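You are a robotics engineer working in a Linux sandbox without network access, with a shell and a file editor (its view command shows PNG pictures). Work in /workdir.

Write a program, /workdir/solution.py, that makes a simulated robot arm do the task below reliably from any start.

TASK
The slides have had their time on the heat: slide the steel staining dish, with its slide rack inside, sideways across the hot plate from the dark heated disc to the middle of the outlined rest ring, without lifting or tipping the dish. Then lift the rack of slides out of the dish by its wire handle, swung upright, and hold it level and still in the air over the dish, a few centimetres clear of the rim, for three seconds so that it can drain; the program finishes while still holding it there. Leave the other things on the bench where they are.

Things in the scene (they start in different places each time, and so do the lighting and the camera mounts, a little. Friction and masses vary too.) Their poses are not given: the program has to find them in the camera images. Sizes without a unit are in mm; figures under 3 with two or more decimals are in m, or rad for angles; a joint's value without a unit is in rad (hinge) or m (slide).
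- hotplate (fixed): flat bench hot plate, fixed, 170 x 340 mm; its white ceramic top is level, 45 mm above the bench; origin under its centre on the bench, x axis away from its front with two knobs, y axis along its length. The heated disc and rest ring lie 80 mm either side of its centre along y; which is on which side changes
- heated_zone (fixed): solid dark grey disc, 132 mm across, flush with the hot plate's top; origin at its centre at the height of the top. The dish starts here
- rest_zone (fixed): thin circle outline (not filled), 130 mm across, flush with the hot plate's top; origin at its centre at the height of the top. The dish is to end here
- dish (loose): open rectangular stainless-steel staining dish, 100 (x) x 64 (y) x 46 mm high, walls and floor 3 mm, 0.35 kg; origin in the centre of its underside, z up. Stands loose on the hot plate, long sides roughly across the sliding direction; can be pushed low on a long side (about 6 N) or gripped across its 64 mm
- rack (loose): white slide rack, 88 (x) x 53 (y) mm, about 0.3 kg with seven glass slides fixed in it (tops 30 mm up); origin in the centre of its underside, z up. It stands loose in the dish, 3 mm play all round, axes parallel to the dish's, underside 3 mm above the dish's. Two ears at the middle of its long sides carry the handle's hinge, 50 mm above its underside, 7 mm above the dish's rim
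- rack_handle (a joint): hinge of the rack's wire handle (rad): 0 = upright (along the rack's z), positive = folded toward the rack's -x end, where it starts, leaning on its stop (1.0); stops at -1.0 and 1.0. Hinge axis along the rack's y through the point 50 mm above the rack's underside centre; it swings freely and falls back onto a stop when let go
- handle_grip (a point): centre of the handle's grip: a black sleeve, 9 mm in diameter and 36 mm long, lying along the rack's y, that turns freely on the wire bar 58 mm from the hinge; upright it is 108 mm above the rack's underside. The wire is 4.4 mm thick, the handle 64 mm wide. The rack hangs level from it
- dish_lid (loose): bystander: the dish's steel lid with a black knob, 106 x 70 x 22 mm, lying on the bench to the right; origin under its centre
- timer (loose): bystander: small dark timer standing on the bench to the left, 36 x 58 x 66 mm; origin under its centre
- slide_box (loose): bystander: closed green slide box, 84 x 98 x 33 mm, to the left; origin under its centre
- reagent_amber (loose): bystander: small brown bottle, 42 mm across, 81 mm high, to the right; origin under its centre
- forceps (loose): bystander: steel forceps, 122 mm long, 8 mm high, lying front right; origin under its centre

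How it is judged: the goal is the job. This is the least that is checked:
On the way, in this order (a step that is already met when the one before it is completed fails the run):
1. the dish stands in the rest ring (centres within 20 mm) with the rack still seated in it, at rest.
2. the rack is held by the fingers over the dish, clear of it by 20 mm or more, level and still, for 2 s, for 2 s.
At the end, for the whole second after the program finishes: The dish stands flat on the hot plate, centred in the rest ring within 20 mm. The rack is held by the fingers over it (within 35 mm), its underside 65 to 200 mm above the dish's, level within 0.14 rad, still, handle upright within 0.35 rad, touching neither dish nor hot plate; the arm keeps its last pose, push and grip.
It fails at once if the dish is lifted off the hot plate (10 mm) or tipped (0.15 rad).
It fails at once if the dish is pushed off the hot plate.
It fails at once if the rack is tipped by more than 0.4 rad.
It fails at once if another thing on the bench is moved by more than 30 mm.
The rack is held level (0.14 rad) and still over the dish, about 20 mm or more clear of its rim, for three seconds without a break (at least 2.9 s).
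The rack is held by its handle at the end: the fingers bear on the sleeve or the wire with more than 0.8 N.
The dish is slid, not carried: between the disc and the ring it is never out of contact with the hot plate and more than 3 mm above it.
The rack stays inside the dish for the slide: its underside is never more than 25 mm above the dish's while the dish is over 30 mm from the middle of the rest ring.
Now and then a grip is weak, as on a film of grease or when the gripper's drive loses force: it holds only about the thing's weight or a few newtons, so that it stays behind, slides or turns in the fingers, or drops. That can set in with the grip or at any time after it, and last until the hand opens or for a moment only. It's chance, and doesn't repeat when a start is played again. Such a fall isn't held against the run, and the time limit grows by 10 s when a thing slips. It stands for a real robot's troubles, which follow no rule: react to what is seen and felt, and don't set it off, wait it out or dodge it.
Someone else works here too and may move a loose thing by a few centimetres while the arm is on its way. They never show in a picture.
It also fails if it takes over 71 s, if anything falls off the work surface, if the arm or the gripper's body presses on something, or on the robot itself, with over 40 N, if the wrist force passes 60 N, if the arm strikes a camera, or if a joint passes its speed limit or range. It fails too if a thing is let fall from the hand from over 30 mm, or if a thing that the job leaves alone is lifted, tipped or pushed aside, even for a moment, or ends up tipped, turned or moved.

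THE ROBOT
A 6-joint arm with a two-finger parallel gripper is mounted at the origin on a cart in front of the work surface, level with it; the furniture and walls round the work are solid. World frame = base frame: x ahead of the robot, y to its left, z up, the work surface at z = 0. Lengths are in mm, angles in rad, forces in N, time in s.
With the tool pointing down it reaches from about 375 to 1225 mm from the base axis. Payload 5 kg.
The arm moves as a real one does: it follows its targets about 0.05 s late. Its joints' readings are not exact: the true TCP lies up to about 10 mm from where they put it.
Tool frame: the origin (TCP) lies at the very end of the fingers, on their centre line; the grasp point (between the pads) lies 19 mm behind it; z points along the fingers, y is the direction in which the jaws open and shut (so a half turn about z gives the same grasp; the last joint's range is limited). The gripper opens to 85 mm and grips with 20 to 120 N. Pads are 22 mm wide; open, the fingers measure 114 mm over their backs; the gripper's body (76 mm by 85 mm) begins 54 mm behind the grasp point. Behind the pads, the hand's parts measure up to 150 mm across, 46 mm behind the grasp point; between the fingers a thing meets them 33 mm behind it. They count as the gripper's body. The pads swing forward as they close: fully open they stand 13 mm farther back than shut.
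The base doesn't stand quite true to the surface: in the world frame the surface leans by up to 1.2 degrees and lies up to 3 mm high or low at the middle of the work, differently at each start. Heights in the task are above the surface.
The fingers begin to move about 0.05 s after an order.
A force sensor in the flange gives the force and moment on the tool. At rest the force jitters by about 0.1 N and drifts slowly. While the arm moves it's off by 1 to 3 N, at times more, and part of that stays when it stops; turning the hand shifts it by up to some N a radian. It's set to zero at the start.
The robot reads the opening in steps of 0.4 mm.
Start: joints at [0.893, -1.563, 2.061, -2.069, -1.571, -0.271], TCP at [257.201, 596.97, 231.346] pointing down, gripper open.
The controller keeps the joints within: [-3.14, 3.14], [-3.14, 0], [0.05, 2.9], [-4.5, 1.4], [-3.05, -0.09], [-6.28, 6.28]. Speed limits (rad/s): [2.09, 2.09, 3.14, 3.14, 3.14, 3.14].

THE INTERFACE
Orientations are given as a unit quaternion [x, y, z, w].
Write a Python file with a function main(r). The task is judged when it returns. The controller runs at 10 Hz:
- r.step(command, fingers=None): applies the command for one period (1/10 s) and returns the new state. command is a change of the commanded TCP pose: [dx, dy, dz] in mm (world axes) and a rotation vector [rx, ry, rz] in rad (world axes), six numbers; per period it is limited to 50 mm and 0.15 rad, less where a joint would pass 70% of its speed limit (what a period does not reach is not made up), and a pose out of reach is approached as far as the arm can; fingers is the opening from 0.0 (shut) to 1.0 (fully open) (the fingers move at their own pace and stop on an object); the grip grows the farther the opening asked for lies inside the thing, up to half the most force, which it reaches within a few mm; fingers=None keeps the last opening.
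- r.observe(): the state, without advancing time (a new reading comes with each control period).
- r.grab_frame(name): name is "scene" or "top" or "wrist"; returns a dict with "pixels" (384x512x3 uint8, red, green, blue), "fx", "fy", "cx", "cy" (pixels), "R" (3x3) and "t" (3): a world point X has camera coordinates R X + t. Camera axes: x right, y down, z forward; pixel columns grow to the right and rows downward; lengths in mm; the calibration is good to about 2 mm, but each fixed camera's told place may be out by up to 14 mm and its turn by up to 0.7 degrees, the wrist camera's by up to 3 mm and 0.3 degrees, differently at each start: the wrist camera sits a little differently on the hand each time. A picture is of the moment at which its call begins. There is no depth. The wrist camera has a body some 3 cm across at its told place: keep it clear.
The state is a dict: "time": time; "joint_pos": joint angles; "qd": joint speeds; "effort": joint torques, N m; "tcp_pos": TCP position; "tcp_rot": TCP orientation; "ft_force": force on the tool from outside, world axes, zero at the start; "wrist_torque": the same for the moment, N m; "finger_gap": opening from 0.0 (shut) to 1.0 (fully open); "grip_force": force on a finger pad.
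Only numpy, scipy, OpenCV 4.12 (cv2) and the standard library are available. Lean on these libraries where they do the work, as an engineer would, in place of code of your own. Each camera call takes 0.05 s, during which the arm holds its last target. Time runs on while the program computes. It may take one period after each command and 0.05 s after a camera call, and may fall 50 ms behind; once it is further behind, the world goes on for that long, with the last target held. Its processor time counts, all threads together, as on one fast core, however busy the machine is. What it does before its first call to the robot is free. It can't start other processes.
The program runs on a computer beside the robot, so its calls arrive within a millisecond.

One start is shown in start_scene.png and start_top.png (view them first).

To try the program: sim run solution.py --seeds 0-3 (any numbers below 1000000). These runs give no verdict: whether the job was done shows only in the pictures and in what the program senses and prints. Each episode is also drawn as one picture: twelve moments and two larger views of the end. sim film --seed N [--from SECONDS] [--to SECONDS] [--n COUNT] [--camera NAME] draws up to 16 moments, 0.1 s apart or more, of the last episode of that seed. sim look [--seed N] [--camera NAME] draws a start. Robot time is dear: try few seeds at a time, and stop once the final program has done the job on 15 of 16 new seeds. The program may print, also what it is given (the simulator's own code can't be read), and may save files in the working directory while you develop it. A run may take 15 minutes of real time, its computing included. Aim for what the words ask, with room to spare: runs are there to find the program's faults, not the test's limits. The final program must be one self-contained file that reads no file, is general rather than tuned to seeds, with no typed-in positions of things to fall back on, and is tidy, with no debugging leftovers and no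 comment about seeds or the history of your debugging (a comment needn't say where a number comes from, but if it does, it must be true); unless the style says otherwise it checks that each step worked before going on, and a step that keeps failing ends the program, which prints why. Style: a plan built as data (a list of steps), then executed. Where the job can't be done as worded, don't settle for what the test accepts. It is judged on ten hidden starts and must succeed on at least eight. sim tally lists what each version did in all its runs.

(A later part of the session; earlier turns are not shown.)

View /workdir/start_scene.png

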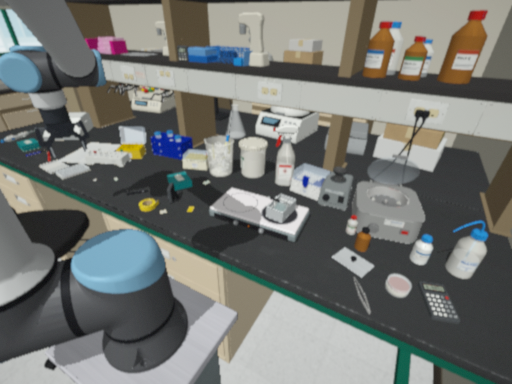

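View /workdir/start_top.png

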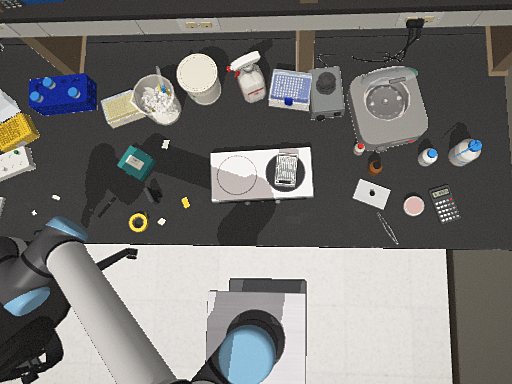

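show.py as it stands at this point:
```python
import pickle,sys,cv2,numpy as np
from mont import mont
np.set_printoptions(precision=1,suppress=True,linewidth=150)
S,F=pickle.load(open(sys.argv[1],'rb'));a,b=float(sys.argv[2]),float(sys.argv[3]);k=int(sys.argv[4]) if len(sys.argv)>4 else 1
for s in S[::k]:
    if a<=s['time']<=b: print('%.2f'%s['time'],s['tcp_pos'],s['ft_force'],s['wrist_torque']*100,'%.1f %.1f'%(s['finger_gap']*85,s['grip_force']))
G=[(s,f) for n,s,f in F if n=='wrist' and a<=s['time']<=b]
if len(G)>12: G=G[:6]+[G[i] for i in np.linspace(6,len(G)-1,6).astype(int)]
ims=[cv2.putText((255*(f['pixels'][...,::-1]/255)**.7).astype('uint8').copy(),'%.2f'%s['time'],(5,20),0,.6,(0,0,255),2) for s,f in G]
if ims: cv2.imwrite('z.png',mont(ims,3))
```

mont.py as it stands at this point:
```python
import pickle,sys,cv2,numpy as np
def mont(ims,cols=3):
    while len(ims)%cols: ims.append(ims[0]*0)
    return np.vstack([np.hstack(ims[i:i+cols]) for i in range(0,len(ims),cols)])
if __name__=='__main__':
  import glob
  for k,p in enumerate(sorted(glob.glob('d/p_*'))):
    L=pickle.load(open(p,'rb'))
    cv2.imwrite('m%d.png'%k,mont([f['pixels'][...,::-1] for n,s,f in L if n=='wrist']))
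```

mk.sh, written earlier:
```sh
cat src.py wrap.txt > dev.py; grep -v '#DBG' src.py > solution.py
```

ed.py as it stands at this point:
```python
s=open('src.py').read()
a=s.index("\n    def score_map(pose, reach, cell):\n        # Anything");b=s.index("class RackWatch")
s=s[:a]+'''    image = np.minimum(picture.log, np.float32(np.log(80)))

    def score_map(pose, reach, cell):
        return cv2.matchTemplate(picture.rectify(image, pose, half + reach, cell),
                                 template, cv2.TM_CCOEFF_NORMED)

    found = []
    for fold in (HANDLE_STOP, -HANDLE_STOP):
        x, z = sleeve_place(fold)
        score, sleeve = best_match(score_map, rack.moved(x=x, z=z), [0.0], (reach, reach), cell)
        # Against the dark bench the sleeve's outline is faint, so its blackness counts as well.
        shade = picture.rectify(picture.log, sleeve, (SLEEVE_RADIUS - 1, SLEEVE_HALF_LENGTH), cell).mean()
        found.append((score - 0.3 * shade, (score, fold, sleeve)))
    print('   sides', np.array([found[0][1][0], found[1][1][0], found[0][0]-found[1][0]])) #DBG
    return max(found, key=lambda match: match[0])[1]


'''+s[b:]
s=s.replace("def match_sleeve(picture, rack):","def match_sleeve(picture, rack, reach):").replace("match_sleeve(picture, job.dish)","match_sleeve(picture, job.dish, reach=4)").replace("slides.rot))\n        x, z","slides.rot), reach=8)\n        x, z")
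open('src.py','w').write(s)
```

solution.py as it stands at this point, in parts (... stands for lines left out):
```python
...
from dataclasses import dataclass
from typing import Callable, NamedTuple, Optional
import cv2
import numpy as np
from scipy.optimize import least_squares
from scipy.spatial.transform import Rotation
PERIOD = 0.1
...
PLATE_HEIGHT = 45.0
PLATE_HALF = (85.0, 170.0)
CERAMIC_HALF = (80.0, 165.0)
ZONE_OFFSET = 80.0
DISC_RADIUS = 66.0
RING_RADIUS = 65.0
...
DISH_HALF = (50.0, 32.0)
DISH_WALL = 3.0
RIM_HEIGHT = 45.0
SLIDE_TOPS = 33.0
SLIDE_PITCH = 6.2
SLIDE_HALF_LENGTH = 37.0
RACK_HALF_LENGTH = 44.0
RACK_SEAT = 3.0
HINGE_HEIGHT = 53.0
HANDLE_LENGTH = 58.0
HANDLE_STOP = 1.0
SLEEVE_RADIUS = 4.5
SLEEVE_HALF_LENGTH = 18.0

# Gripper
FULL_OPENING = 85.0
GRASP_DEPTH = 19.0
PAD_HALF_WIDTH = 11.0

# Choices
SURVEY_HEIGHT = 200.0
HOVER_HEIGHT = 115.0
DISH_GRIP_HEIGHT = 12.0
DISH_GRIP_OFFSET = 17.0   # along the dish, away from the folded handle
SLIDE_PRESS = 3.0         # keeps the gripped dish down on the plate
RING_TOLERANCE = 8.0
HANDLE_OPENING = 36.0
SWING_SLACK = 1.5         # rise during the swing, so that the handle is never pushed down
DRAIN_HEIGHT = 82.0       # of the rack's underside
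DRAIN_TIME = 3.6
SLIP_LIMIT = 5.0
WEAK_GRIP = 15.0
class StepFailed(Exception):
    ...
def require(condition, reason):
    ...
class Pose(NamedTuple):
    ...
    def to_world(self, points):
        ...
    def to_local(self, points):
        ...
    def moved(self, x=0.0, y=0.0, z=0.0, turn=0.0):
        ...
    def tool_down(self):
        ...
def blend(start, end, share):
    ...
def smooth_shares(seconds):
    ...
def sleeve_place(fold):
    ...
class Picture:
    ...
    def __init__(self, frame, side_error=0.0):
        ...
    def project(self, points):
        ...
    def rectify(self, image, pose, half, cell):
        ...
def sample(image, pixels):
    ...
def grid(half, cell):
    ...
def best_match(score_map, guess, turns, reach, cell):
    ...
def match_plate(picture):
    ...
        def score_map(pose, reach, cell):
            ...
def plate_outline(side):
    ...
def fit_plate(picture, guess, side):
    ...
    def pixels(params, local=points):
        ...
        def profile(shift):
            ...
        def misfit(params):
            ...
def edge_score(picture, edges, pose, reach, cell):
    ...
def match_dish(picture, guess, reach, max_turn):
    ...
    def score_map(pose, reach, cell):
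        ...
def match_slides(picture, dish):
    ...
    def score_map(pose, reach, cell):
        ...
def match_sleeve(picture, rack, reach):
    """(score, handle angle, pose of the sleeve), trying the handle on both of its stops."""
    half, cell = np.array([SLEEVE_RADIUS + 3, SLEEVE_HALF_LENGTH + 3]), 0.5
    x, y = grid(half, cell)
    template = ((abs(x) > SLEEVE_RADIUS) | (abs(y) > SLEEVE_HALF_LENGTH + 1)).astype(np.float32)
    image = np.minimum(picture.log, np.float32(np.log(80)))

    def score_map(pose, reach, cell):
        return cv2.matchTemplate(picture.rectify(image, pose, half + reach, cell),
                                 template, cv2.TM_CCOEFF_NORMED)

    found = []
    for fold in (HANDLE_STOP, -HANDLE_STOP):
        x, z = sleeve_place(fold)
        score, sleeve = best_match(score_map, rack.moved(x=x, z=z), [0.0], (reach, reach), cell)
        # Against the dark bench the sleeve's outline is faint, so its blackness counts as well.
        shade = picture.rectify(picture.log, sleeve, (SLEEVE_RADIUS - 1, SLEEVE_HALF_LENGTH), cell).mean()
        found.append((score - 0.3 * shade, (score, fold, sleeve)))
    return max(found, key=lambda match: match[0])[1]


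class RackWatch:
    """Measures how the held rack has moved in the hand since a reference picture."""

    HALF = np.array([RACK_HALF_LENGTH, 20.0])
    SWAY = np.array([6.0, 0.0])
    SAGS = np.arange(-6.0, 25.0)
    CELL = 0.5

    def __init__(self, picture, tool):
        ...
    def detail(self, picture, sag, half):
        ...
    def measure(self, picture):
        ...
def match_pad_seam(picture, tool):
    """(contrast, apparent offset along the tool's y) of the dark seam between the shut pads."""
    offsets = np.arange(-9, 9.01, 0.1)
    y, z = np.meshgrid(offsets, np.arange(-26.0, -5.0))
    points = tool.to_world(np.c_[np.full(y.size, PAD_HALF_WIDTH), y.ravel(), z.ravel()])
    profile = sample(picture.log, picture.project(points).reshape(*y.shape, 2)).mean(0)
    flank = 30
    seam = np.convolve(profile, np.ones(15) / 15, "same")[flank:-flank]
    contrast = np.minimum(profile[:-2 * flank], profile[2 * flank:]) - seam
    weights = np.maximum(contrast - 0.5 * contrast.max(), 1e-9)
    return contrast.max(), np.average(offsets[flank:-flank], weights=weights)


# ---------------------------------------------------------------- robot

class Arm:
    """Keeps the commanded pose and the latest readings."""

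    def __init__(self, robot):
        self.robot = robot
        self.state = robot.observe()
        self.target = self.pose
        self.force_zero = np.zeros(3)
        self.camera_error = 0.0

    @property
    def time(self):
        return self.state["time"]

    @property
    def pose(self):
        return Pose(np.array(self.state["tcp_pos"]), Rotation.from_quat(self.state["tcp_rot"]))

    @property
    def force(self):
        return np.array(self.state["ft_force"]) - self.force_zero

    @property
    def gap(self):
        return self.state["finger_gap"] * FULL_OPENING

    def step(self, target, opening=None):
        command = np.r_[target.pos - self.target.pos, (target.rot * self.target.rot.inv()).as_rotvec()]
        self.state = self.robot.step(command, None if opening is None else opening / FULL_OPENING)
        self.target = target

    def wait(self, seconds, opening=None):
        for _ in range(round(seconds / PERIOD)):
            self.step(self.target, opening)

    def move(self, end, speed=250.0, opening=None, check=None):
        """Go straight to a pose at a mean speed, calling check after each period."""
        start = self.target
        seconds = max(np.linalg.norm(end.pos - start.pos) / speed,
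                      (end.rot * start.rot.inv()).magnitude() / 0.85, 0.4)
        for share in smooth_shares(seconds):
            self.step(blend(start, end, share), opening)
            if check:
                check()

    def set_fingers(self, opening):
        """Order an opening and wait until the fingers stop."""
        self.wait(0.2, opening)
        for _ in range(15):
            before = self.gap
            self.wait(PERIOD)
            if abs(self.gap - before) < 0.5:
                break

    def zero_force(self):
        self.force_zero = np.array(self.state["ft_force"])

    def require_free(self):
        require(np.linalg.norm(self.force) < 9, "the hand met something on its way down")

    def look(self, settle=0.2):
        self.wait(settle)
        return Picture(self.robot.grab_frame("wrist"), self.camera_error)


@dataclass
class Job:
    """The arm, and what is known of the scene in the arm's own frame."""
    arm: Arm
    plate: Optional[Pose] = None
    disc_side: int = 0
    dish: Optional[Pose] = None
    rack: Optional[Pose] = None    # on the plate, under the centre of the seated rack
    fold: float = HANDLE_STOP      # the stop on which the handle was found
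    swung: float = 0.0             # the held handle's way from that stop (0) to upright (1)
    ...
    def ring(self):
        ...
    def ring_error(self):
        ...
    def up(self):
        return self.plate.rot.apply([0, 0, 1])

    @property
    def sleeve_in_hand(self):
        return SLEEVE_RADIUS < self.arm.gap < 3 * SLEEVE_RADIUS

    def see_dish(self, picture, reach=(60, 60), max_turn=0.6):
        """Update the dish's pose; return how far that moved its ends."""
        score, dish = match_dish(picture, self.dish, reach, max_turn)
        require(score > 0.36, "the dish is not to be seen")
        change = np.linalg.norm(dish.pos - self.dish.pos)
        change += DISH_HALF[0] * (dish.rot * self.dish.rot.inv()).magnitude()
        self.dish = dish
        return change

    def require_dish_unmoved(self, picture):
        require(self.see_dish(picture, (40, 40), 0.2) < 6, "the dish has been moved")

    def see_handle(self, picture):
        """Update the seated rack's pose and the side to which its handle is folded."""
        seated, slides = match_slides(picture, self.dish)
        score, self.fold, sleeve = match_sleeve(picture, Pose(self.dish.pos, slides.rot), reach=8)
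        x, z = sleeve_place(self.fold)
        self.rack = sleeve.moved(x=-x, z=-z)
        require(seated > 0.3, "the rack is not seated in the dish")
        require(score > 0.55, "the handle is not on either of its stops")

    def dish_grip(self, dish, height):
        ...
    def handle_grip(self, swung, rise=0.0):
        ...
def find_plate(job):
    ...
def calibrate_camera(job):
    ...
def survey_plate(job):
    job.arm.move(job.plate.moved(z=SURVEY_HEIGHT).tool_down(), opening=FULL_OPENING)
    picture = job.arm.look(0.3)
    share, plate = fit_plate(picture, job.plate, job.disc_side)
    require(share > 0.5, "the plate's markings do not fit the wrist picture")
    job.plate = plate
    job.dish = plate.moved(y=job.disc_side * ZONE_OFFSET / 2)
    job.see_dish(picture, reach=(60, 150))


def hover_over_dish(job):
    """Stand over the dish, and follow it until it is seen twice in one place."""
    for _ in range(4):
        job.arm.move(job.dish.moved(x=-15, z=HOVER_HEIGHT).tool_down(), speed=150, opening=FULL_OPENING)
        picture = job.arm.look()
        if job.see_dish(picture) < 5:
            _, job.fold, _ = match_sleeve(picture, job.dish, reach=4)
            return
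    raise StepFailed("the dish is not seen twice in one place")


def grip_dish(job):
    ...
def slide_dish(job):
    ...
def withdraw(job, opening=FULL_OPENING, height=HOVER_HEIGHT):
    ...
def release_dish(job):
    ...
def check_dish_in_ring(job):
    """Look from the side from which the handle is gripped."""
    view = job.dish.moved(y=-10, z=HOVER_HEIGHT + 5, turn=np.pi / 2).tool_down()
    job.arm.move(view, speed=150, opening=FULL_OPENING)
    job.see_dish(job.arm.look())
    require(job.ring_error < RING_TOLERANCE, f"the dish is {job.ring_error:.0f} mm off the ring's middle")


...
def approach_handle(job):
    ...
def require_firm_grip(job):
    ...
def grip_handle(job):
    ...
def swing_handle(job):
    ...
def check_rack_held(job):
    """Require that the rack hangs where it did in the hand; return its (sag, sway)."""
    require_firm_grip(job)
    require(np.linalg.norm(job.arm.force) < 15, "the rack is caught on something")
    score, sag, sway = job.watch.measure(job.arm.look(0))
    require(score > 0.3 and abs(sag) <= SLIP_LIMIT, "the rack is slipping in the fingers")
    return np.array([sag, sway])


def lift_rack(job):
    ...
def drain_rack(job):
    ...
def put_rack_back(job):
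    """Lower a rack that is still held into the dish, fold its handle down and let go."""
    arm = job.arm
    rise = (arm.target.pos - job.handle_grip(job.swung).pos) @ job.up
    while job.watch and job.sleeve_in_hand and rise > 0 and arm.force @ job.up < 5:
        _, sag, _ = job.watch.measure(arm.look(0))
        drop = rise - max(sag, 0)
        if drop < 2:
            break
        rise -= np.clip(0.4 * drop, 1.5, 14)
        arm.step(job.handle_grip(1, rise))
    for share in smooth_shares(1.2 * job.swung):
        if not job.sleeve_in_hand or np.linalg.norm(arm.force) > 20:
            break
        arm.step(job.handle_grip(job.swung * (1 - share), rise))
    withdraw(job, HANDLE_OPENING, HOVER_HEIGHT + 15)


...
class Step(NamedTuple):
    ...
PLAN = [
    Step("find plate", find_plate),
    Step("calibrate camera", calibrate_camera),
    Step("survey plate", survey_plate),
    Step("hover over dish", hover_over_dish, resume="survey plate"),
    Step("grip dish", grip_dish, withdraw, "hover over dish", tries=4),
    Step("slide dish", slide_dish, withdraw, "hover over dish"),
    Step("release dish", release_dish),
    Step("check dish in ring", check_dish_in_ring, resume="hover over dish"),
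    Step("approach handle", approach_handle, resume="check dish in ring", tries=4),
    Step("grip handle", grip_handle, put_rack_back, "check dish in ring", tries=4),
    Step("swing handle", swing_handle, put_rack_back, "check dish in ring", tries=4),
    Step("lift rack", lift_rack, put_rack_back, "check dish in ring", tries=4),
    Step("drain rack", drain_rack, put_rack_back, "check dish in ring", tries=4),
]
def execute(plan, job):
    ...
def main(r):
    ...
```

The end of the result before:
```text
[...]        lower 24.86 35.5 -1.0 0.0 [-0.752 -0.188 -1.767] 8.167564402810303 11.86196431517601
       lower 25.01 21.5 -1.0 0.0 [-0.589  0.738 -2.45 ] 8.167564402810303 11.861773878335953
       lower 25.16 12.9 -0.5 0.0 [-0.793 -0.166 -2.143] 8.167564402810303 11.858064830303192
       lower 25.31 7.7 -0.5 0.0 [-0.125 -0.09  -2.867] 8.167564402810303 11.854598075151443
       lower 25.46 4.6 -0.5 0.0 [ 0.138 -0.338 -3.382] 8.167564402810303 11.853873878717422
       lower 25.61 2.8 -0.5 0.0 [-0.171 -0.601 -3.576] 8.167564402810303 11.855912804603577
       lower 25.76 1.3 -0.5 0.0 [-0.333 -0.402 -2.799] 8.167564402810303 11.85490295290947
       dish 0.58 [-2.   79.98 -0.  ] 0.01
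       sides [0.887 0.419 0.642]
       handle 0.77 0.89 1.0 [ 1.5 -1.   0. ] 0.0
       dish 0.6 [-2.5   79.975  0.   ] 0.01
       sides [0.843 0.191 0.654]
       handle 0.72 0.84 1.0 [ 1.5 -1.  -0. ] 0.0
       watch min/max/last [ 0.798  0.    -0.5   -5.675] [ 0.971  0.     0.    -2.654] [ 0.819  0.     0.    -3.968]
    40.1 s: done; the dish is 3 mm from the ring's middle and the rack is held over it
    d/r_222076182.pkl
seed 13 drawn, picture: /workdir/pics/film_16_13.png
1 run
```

```bash
cd /workdir; python3 show.py d/r_221926045.pkl 24.2 30
```

View /workdir/z.png

```text
24.27 [536.6  30.9 214.9] [ 0.8  0.  -3.2] [-0.3  3.7 -1.8] 7.1 58.4
24.42 [536.6  30.9 216.9] [1.  0.3 0.2] [0.2 2.8 0.3] 10.4 58.0
24.57 [536.7  30.8 217.9] [0.6 0.1 0.3] [ 1.6  3.1 -1.2] 10.4 58.0
24.77 [537.4  30.6 211.2] [ 0.4 -0.6  2.5] [-1.4  0.4 -1.2] 10.4 58.0
24.92 [537.5  30.5 196.8] [ 1.4 -0.7  1.2] [-0.6  1.1 -1. ] 10.4 58.0
25.07 [537.8  30.4 182.8] [1.2 0.2 0.6] [-0.4 -0.2 -1.3] 10.4 58.0
25.22 [537.8  30.3 171.8] [ 1.2 -0.9  1.4] [ 1.1  1.3 -0.8] 4.5 0.0
25.32 [537.5  30.3 168. ] [ 0.4 -0.9 -0. ] [ 1.1  4.6 -0.3] 5.9 0.0
25.42 [537.7  30.3 168.2] [ 0.7 -0.8  0.5] [-0.   2.7  0.4] 20.8 0.0
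25.52 [537.8  30.3 168.3] [ 0.6 -0.8  0.6] [0.3 3.4 1.4] 35.3 0.0
25.62 [537.8  30.3 168.4] [ 0.7 -0.6  0.6] [ 1.5  4.1 -0.6] 36.0 0.0
25.72 [537.8  30.3 168.4] [ 0.7 -0.8  0.7] [-0.   3.7  1.4] 36.0 0.0
25.82 [537.7  30.3 169. ] [ 0.6 -0.8  0.2] [0.9 3.8 0.1] 36.0 0.0
25.92 [537.6  30.3 171.2] [ 1.3 -0.3  0.1] [ 1.2  3.6 -0.9] 36.0 0.0
26.02 [537.6  30.4 174.4] [ 1.  -0.8 -0.5] [0.6 3.  0.5] 36.0 0.0
26.12 [537.7  30.4 176.7] [ 0.5 -0.1  0.3] [0.5 4.8 0.4] 36.0 0.0
26.22 [537.8  29.6 176.5] [ 0.3 -0.3  0.4] [0.7 3.5 0.4] 42.0 0.0
26.32 [538.2  27.  174. ] [ 0.3 -0.6  1.2] [ 2.2  4.7 -0.6] 56.4 0.0
26.42 [538.6  23.4 170.4] [ 1.  -0.4  0.4] [ 0.3  4.1 -0.3] 70.9 0.0
26.52 [538.8  21.  167.8] [0.9 0.1 0.7] [-0.4  4.5 -0.4] 83.9 0.0
26.62 [538.9  20.3 167.2] [ 1.  -0.4  0.1] [-0.5  3.2 -1.8] 85.0 0.0
26.72 [539.   20.3 167.3] [ 0.8 -0.1  0.2] [-0.2  2.6 -0.9] 85.0 0.0
27.01 [538.6  20.4 167.3] [1.2 0.4 0.2] [-0.4  2.2 -1.2] 85.0 0.0
27.11 [537.3  20.7 167.3] [ 1.  -0.1  0.5] [-1.7  2.6 -1.7] 85.0 0.0
27.21 [535.5  21.2 167.2] [ 1.2 -0.2  0.2] [-0.   3.3 -1.6] 85.0 0.0
27.31 [534.2  21.5 167.2] [ 1.3 -0.7  0.8] [ 2.1  4.7 -0.5] 85.0 0.0
27.41 [533.9  21.6 167.2] [ 1.6 -0.1  0.5] [ 0.2  4.8 -2.6] 85.0 0.0
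27.51 [533.9  21.6 167.2] [ 1.7 -0.2  0.7] [-0.1  2.2 -1.5] 85.0 0.0
27.81 [533.9  21.6 167.2] [ 1.4 -0.3  0.3] [ 0.4  4.  -0.4] 85.0 0.0
27.91 [533.9  21.6 167.2] [1.4 0.1 0.3] [ 0.1  3.6 -2.1] 85.0 0.0
28.01 [533.9  21.6 167.2] [ 1.9 -0.2  0.4] [ 1.   3.6 -1.3] 85.0 0.0
28.11 [533.9  21.6 167.2] [1.5 0.  0.5] [-0.3  5.3 -1.5] 85.0 0.0
28.21 [533.9  21.6 167.2] [1.5 0.  0.6] [-1.2  4.9 -1.7] 85.0 0.0
28.31 [533.9  21.6 167.2] [ 1.5 -0.3  0.5] [-0.6  3.4 -1.3] 85.0 0.0
28.61 [533.9  21.5 167.2] [ 1.2 -0.3  0.7] [-0.4  3.5 -2.4] 85.0 0.0
28.71 [533.9  21.5 167.2] [ 1.5 -0.1  0.5] [ 0.9  2.9 -2.1] 85.0 0.0
28.81 [533.9  21.6 167.2] [ 1.5 -0.2  0.2] [-0.9  5.2 -1.8] 85.0 0.0
28.91 [533.9  21.6 167.2] [ 1.5 -0.   0.5] [ 0.3  4.7 -2. ] 85.0 0.0
29.01 [533.9  21.6 167.2] [1.  0.2 0.3] [ 1.1  3.5 -0.7] 85.0 0.0
29.11 [533.9  21.5 167.2] [ 1.5 -0.1  0.4] [ 0.5  2.3 -2.7] 85.0 0.0
```

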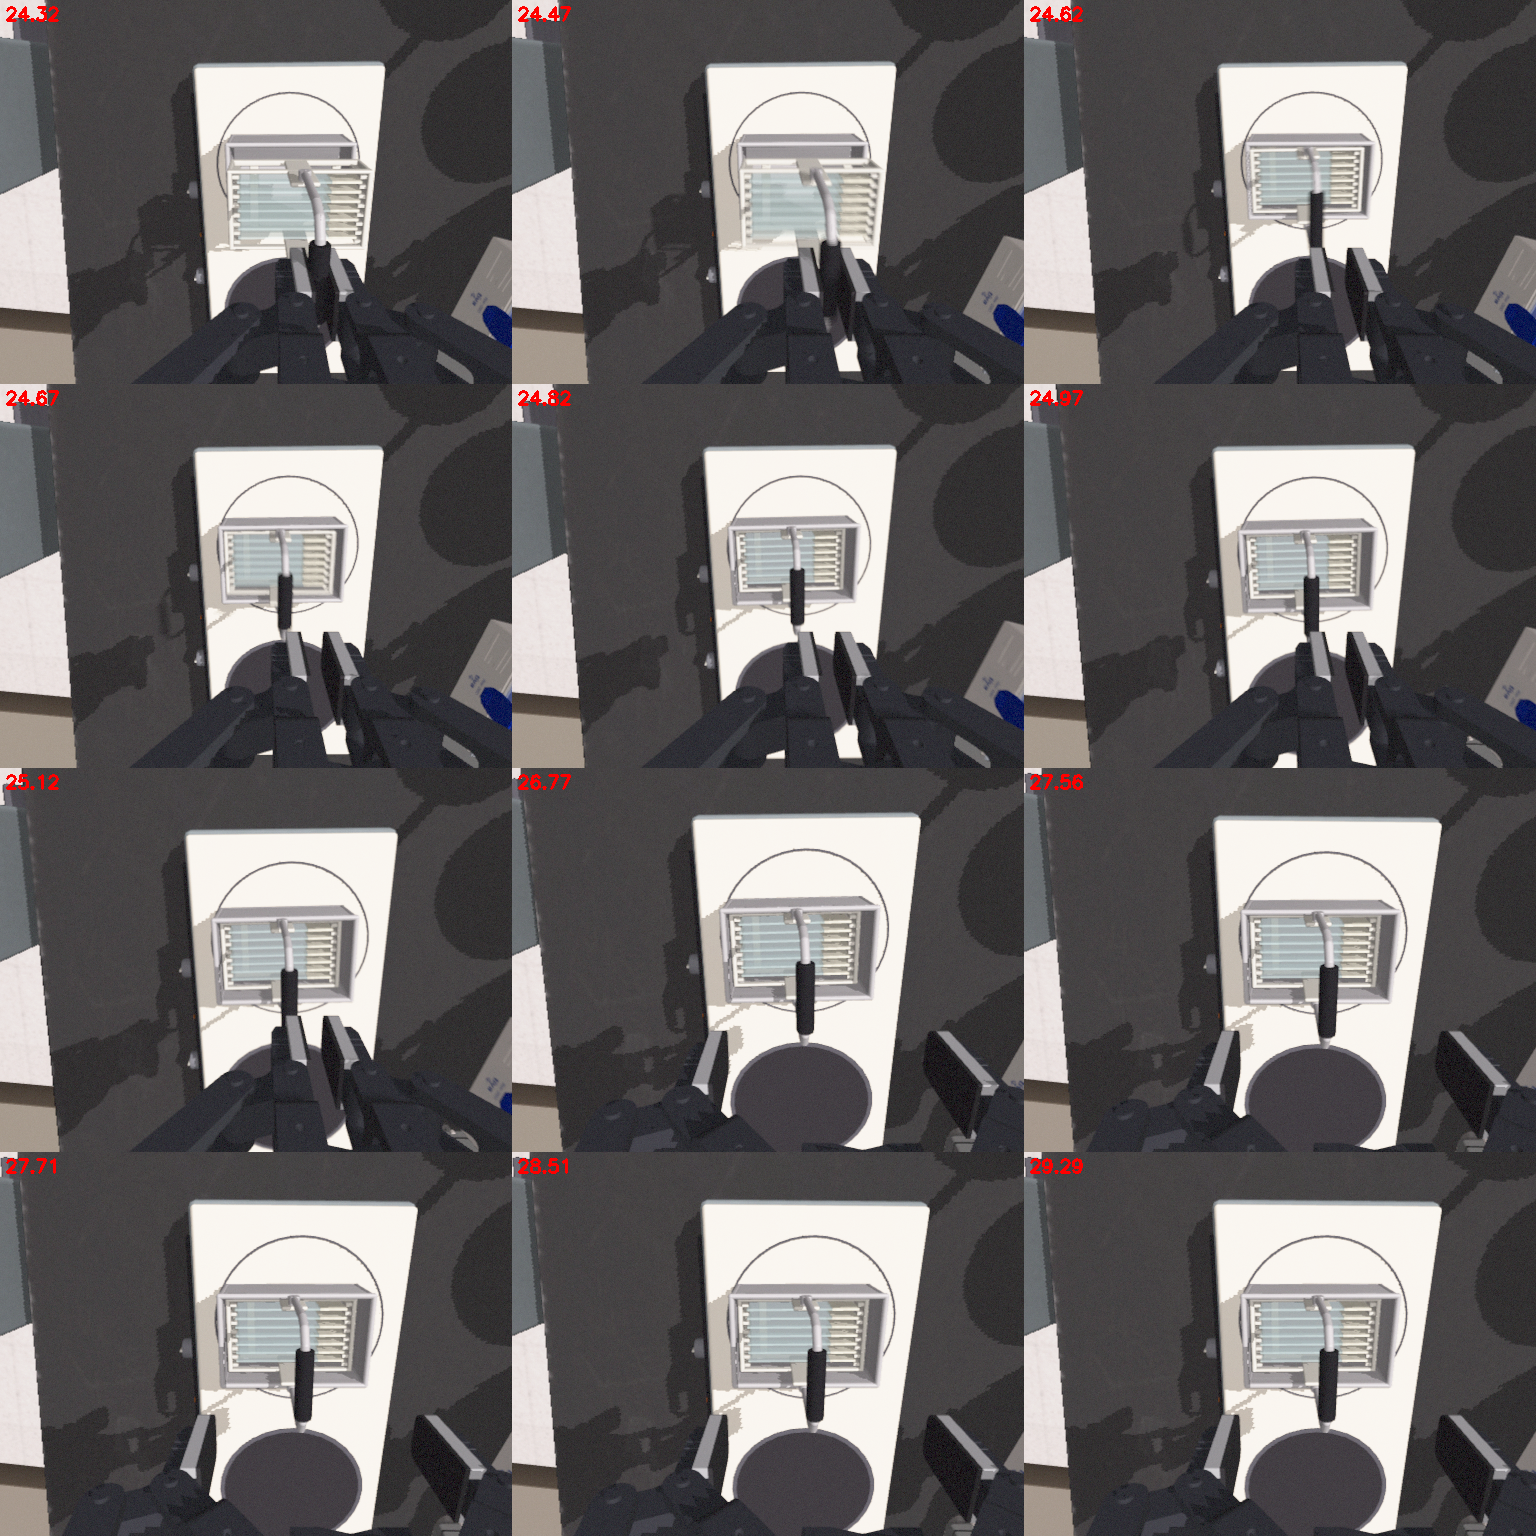

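```bash
cd /workdir; cat > t4.py <<'E'
from solution import *
from mont import mont
import glob,pickle
np.set_printoptions(precision=2,suppress=True,linewidth=150);ims=[]
for p in sorted(glob.glob('d/r_*'))[2:]:
    S,F=pickle.load(open(p,'rb'))
    s=F[1][1];_,o=match_pad_seam(Picture(F[1][2]),Pose(s['tcp_pos'],Rotation.from_quat(s['tcp_rot'])))
    sc,pl,side=match_plate(Picture(F[0][2]));sh,pl=fit_plate(Picture(F[2][2],o),pl,side)
    n,s,f=[x for x in F if x[1]['time']<(24.3 if '1926045' in p else 99)][-1];pic=Picture(f,o)
    tool=Pose(s['tcp_pos'],Rotation.from_quat(s['tcp_rot']));h=pl.to_local(tool.pos)[2]
    under=tool.moved(z=h).tool_down().moved(turn=-np.pi/2)
    z=h+19-108
    def sm(e): return lambda pose,reach,cell: edge_score(pic,e,pose,reach,cell)
    a,d=best_match(sm({45.:[(0,50,30),(0,-50,30),(1,32,48),(1,29,48)],0.:[(1,32,50)]}),under,[0],(6,6),.5)
    b,rk=best_match(sm({z+28:[(0,44,26),(0,-44,26),(0,42,24),(0,-42,24),(1,26.5,44),(1,-26.5,44)]}),under,[0],(6,6),.5)
    print(p,round(z,1),round(a,2),under.to_local(d.pos),round(b,2),under.to_local(rk.pos),pl.rot.as_rotvec()*100)
    im=cv2.resize(f['pixels'][...,::-1],None,fx=3,fy=3,interpolation=cv2.INTER_CUBIC)
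    for hh,(x,y),c in((45,(50,32),(0,0,255)),(z+28,(44,26.5),(0,255,0))):
        q=pic.project(under.to_world([[x,y,hh],[-x,y,hh],[-x,-y,hh],[x,-y,hh]]))*3+1
        cv2.polylines(im,[q.round().astype(np.int32)],True,c,1)
    ims.append(im[360:810,620:1160])
cv2.imwrite('z.png',mont(ims,3))
E
python3 t4.py
```

View /workdir/z.png

```text
d/r_221721533.pkl 81.7 0.57 [ 1.5  1.  -0. ] 0.49 [-0.5  0.   0. ] [  1.75  -1.14 -10.31]
d/r_221724274.pkl 81.7 0.55 [2.  0.5 0. ] 0.52 [ 0.  -0.5  0. ] [ 0.32  0.12 25.13]
d/r_221729068.pkl 81.7 0.63 [-0.5  0.5 -0. ] 0.5 [ 0.5  4.5 -0. ] [  1.67  -1.92 -12.75]
d/r_221740626.pkl 81.8 0.61 [ 2.  0. -0.] 0.58 [0.5 0.  0. ] [-0.44 -0.42 -2.13]
d/r_221772747.pkl 81.8 0.59 [ 2.   0.5 -0. ] 0.54 [ 1.  -0.5 -0. ] [0.9  0.3  7.44]
d/r_221792200.pkl 81.7 0.55 [ 1.5  1.  -0. ] 0.57 [-0.5 -0.5  0. ] [-1.03 -0.16 14.44]
d/r_221926045.pkl 77.3 0.69 [ 1.   0.5 -0. ] 0.57 [ 2.  0. -0.] [-1.21 -2.12 12.76]
d/r_221988148.pkl 81.8 0.63 [ 1. -1.  0.] 0.53 [-0.5 -0.  -0. ] [ -0.33  -2.56 -15.57]
d/r_222076182.pkl 81.7 0.61 [-0.5  0.5  0. ] 0.46 [0.5 1.5 0. ] [  0.46  -0.41 -11.35]
```

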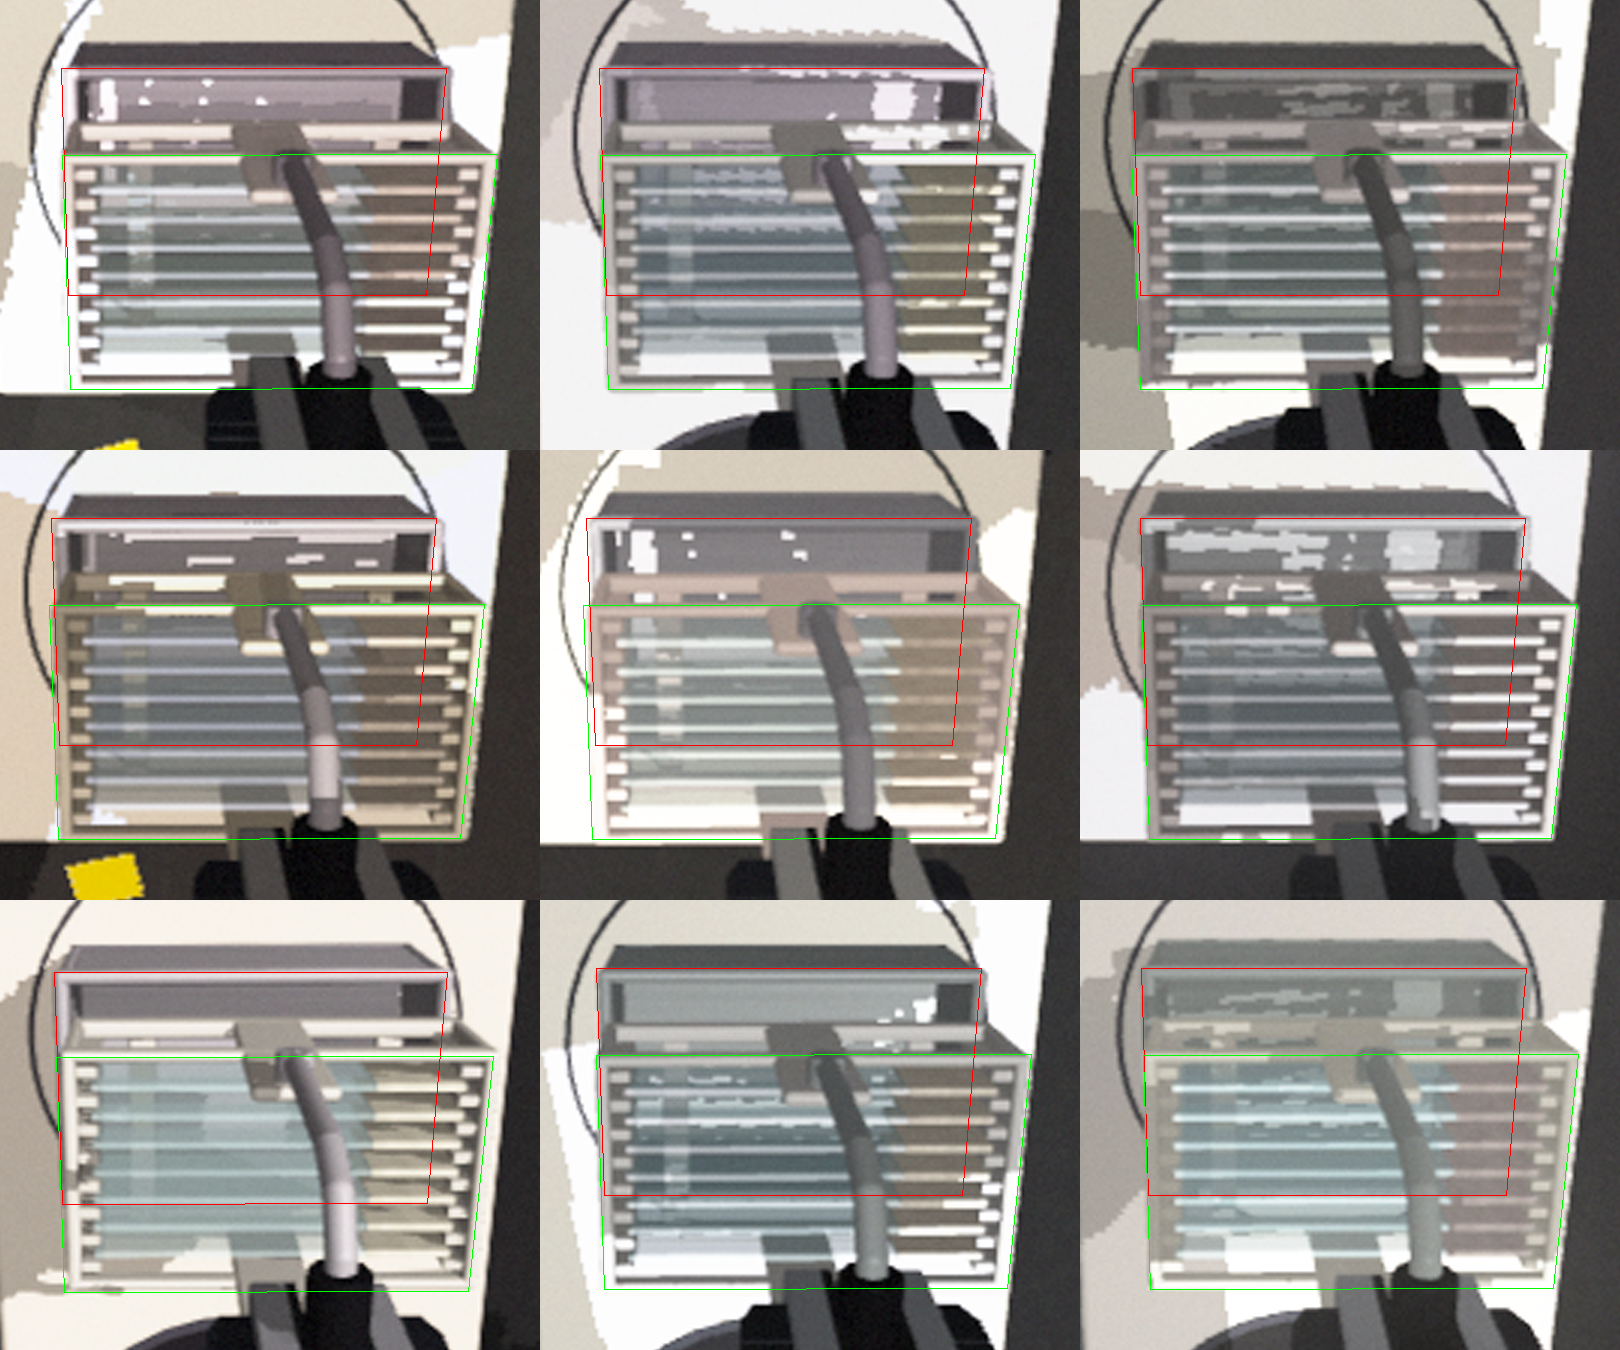

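```bash
cd /workdir; cat > ed.py <<'E'
s=open('src.py').read()
def rep(a,b):
    global s
    assert s.count(a)==1,(a,s.count(a)); s=s.replace(a,b)
rep("HANDLE_STOP = 1.0\n","HANDLE_STOPS = (1.0, -1.0)\nHANDLE_BALANCED = tuple(np.linspace(-0.4, 0.4, 9))   # hinge friction can hold it near upright\n")
rep("RING_TOLERANCE = 8.0","RING_TOLERANCE = 12.0")
rep('''def match_sleeve(picture, rack, reach):
    """(score, handle angle, pose of the sleeve), trying the handle on both of its stops."""''','''def match_sleeve(picture, rack, folds, reach):
    """(score, handle angle, pose of the sleeve) for the best of the given handle angles."""''')
rep("for fold in (HANDLE_STOP, -HANDLE_STOP):","for fold in folds:")
rep("[0.0], (reach, reach), cell)","[0.0], reach, cell)")
rep("match_sleeve(picture, job.dish, reach=4)","match_sleeve(picture, job.dish, HANDLE_STOPS, reach=(4, 4))")
rep("match_sleeve(picture, Pose(self.dish.pos, slides.rot), reach=8)","match_sleeve(picture, Pose(self.dish.pos, slides.rot),\n                                                HANDLE_STOPS + HANDLE_BALANCED, reach=(6, 7))")
rep("found[0][0]-found[1][0]])) #DBG","found[0][0]-found[1][0]]), np.array([f[0] for f in found[2:]])-found[0][0]) #DBG")
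rep("    fold: float = HANDLE_STOP      # the stop on which the handle was found\n","    fold: float = 0.0              # the angle at which the handle was found\n")
rep("the held handle's way from that stop (0)","the held handle's way from there (0)")
rep("and the side to which its handle is folded","and its handle's angle")
rep('"the handle is not on either of its stops"','"the handle is not to be seen"')
rep('''    def see_dish(self, picture, reach=(60, 60), max_turn=0.6):
        """Update the dish's pose; return how far that moved its ends."""''','''    def find_dish(self, picture, reach=(60, 60), max_turn=0.6):
        """The dish's pose, and how far its ends are from where they were thought to be."""''')
rep('''        change += DISH_HALF[0] * (dish.rot * self.dish.rot.inv()).magnitude()
        self.dish = dish
        return change
''','''        return dish, change + DISH_HALF[0] * (dish.rot * self.dish.rot.inv()).magnitude()
''')
rep('''        require(self.see_dish(picture, (40, 40), 0.2) < 6, "the dish has been moved")''','''        _, change = self.find_dish(picture, (40, 40), 0.2)
        require(change < 5, "the dish has been moved")''')
rep("    job.see_dish(picture, reach=(60, 150))","    job.dish, _ = job.find_dish(picture, reach=(60, 150))")
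rep("        if job.see_dish(picture) < 5:","        job.dish, change = job.find_dish(picture)\n        if change < 5:")
rep("    job.see_dish(job.arm.look())","    job.dish, _ = job.find_dish(job.arm.look())")
rep("z=HOVER_HEIGHT + 5, turn","z=HOVER_HEIGHT + 10, turn")
rep("job.dish.moved(x=-15, z=HOVER_HEIGHT)","job.dish.moved(z=HOVER_HEIGHT)")
rep('''    while job.watch and job.sleeve_in_hand and rise > 0 and arm.force @ job.up < 5:
        _, sag, _ = job.watch.measure(arm.look(0))
''','''    slipped = 0.0
    while job.watch and job.sleeve_in_hand and rise > 0 and arm.force @ job.up < 5:
        score, sag, _ = job.watch.measure(arm.look(0))
''')
rep("round(rise,1), _, sag,","round(rise,1), round(score,2), sag,")
rep("        drop = rise - max(sag, 0)\n","        if score > RackWatch.MIN_SCORE:\n            slipped = max(sag, 0.0)\n        drop = rise - slipped\n")
rep("require(score > 0.3 and abs(sag)","require(score > RackWatch.MIN_SCORE and abs(sag)")
rep("    CELL = 0.5\n","    CELL = 0.5\n    MIN_SCORE = 0.3\n")
rep("fold its handle down and let go","swing its handle back and let go")
open('src.py','w').write(s)
E
python3 ed.py; sh mk.sh
(cat dev.py inj.txt; echo "DZ=104;OPEN=10.5;DUR=2;FAKE=True") > inj1.py
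sim run inj1.py --seeds 11,14,15
```

```text
seed 11: ran (38.95 s, 1.05 s of it while the program computed)
  peaks (forces smoothed over 0.04 s; joint_speed as a share of its limit): {'wrist_N': 11.11, 'joint_speed': 0.46}
  printed:
       plate 0.85 [524.168 -45.376  45.   ] -1
       seam 1.3820842583974207 0.659433488787514
       fit 0.95 [547.768 -47.764  48.24 ] [-0.012 -0.021  0.128]
       dish 0.66 [  5.76  -73.354   0.   ] -0.17
       dish 0.67 [  4.281 -73.1     0.   ] -0.17
       sides [0.621 0.126 1.019] []
       dish 0.67 [  6.337 -72.945   0.   ] -0.17
       dish 0.67 [  6.252 -73.438   0.   ] -0.17
       height 12.895945721715888
       dish 0.75 [ 5.5 77.5  0. ] 0.0
       sides [0.842 0.544 0.435] [-0.957 -0.975 -1.42  -1.424 -1.416 -1.412 -1.379 -1.398 -1.399]
       handle 0.68 0.84 1.0 [-1. -1. -0.] 0.0
       dish 0.68 [ 4.5 77.5  0. ] -0.01
       sides [0.835 0.105 0.909] [-0.51  -0.541 -0.578 -1.261 -1.298 -1.121 -1.136 -0.877 -0.512]
       handle 0.7 0.84 1.0 [-1.  -1.5 -0. ] 0.0
    INJECT 24.375
    24.6 s: 'lift rack' failed: the rack is slipping in the fingers
       lower 24.62 77.5 0.11 19.0 [-1.087  0.033 -0.442] 10.395081967213114 58.0
       dish 0.72 [-0.5 77.5  0. ] 0.0
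       sides [ 0.077  0.094 -0.188] [ 0.27  -0.006 -0.193 -0.193  1.233  1.225  1.225 -0.188 -0.185]
       handle 0.67 0.84 0.0 [-4.98 -2.05  0.  ] 0.01
       dish 0.71 [-0.5 77.5  0. ] 0.0
       sides [ 0.     0.494 -0.912] [ 0.615  0.607 -0.022 -0.021  1.442  1.444  1.402  0.237  0.241]
       handle 0.7 0.85 0.09999999999999998 [ 1.025 -2.49  -0.   ] 0.01
       watch min/max/last [ 0.101  0.    -3.    -4.246] [ 0.989 19.     0.    -0.079] [ 0.859  0.     0.    -2.63 ]
    37.5 s: done; the dish is 3 mm from the ring's middle and the rack is held over it
    d/r_222238068.pkl
seed 14: ran (25.0 s, 1.4 s of it while the program computed)
  peaks (forces smoothed over 0.04 s; joint_speed as a share of its limit): {'wrist_N': 11.37, 'joint_speed': 0.42}
  printed:
       plate 0.82 [540.672  15.183  45.   ] 1
       seam 0.8109723250071212 0.8916178345456018
       fit 0.94 [547.287   3.503  51.822] [-0.005 -0.021 -0.124]
       dish 0.67 [-4.328 85.993 -0.   ] -0.06
       dish 0.68 [-4.268 86.991 -0.   ] -0.06
       sides [0.326 0.007 0.749] []
       dish 0.73 [-3.794 86.467 -0.   ] -0.05
       dish 0.7 [-3.799 86.462 -0.   ] -0.06
       height 12.586315439433154
       dish 0.68 [  2. -81.  -0.] 0.0
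       sides [0.799 0.    1.253] [-1.207 -1.195 -1.187 -1.185 -1.185 -1.173 -1.164 -1.165 -1.148]
       handle 0.78 0.8 1.0 [ 0. -1.  0.] 0.0
       dish 0.67 [  2. -81.  -0.] 0.0
       sides [ 0.     0.26  -0.584] [ 0.285  0.085  0.027  0.036  0.014  0.07  -0.024  0.425  0.389]
       handle 0.76 0.26 -1.0 [ 6.  5. -0.] 0.0
    17.9 s: 'approach handle' failed: the handle is not to be seen
       dish 0.69 [  2. -81.  -0.] 0.0
       sides [0.8   0.    1.266] [-1.211 -1.201 -1.193 -1.192 -1.191 -1.178 -1.17  -1.167 -1.143]
       handle 0.79 0.8 1.0 [ 0. -1.  0.] 0.0
       dish 0.67 [  2. -81.  -0.] 0.0
       sides [ 0.     0.279 -0.603] [0.291 0.164 0.028 0.036 0.011 0.065 0.059 0.434 0.393]
       handle 0.77 0.28 -1.0 [6. 7. 0.] 0.0
    19.8 s: 'approach handle' failed: the handle is not to be seen
       dish 0.69 [  2. -81.  -0.] 0.0
       sides [0.799 0.    1.266] [-1.211 -1.2   -1.192 -1.191 -1.191 -1.177 -1.169 -1.166 -1.142]
       handle 0.79 0.8 1.0 [ 0. -1.  0.] 0.0
       dish 0.67 [  2. -81.  -0.] 0.0
       sides [ 0.     0.292 -0.616] [0.297 0.085 0.04  0.049 0.007 0.076 0.065 0.432 0.361]
       handle 0.77 0.29 -1.0 [6. 6. 0.] 0.0
    21.6 s: 'approach handle' failed: the handle is not to be seen
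       dish 0.69 [  2. -81.  -0.] 0.0
       sides [0.801 0.    1.267] [-1.212 -1.202 -1.193 -1.192 -1.192 -1.179 -1.171 -1.168 -1.144]
       handle 0.79 0.8 1.0 [ 0. -1.  0.] 0.0
       dish 0.67 [  2. -81.  -0.] 0.0
       sides [ 0.     0.295 -0.618] [0.289 0.165 0.053 0.011 0.007 0.063 0.058 0.425 0.386]
       handle 0.77 0.29 -1.0 [6.  3.5 0. ] 0.0
    23.5 s: 'approach handle' failed: the handle is not to be seen
    Giving up: 'approach handle' failed 4 times, last because the handle is not to be seen.
    d/r_222184762.pkl
seed 15: ran (39.17 s, 1.07 s of it while the program computed)
  peaks (forces smoothed over 0.04 s; joint_speed as a share of its limit): {'wrist_N': 11.05, 'joint_speed': 0.42}
  printed:
       plate 0.85 [579.997  65.721  45.   ] -1
       seam 0.7450184186299644 -1.9272241728857817
       fit 0.93 [585.293  60.504  51.598] [ 0.016 -0.013  0.172]
       dish 0.66 [ -5.02 -86.     0.  ] -0.02
       dish 0.73 [ -5.53 -86.49   0.  ] -0.02
       sides [0.481 0.094 0.819] []
       dish 0.69 [ -5.03 -86.5    0.  ] -0.02
       dish 0.68 [ -4.53 -86.51   0.  ] -0.03
       height 12.120643797332324
       dish 0.72 [-0.5 80.5 -0. ] 0.0
       sides [0.748 0.326 0.478] [-1.118 -1.116 -1.116 -1.117 -1.111 -1.102 -1.103 -1.094 -1.095]
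       handle 0.71 0.75 1.0 [ 1.  -1.5 -0. ] 0.0
       dish 0.65 [ 2. 80.  0.] 0.0
       sides [0.791 0.195 0.598] [-0.424 -0.427 -0.609 -1.101 -0.972 -0.825 -0.835 -0.523 -0.413]
       handle 0.73 0.79 1.0 [ 1.01 -0.99 -0.  ] 0.01
    INJECT 24.6583
    24.8 s: 'drain rack' failed: the rack is slipping in the fingers
       lower 24.76 77.5 0.17 5.0 [-0.194 -0.291 -1.193] 10.395081967213114 58.0
       lower 25.01 63.5 0.09 3.0 [ 0.8   -0.375  0.275] 10.395081967213114 58.0
       dish 0.67 [-7.5 81.  -0. ] 0.0
       sides [ 0.     0.    -0.009] [0.079 0.074 0.862 1.214 1.213 0.606 0.075 0.074 0.072]
       handle 0.7 0.78 -0.09999999999999998 [-2.505 -0.475 -0.   ] -0.01
       dish 0.71 [-5.    80.975 -0.   ] -0.01
       sides [ 0.     0.    -0.001] [0.331 0.069 0.907 1.281 1.28  0.631 0.399 0.361 0.562]
       handle 0.73 0.81 -0.09999999999999998 [-2.505 -0.475 -0.   ] -0.01
       watch min/max/last [ 0.42   0.    -0.5   -5.119] [ 0.975 13.     0.5   -1.193] [ 0.863  0.     0.5   -3.198]
    37.7 s: done; the dish is 8 mm from the ring's middle and the rack is held over it
    d/r_222263279.pkl
seed 11 drawn, picture: /workdir/pics/film_19_11.png
seed 14 drawn, picture: /workdir/pics/film_19_14.png
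seed 15 drawn, picture: /workdir/pics/film_19_15.png
3 run
```

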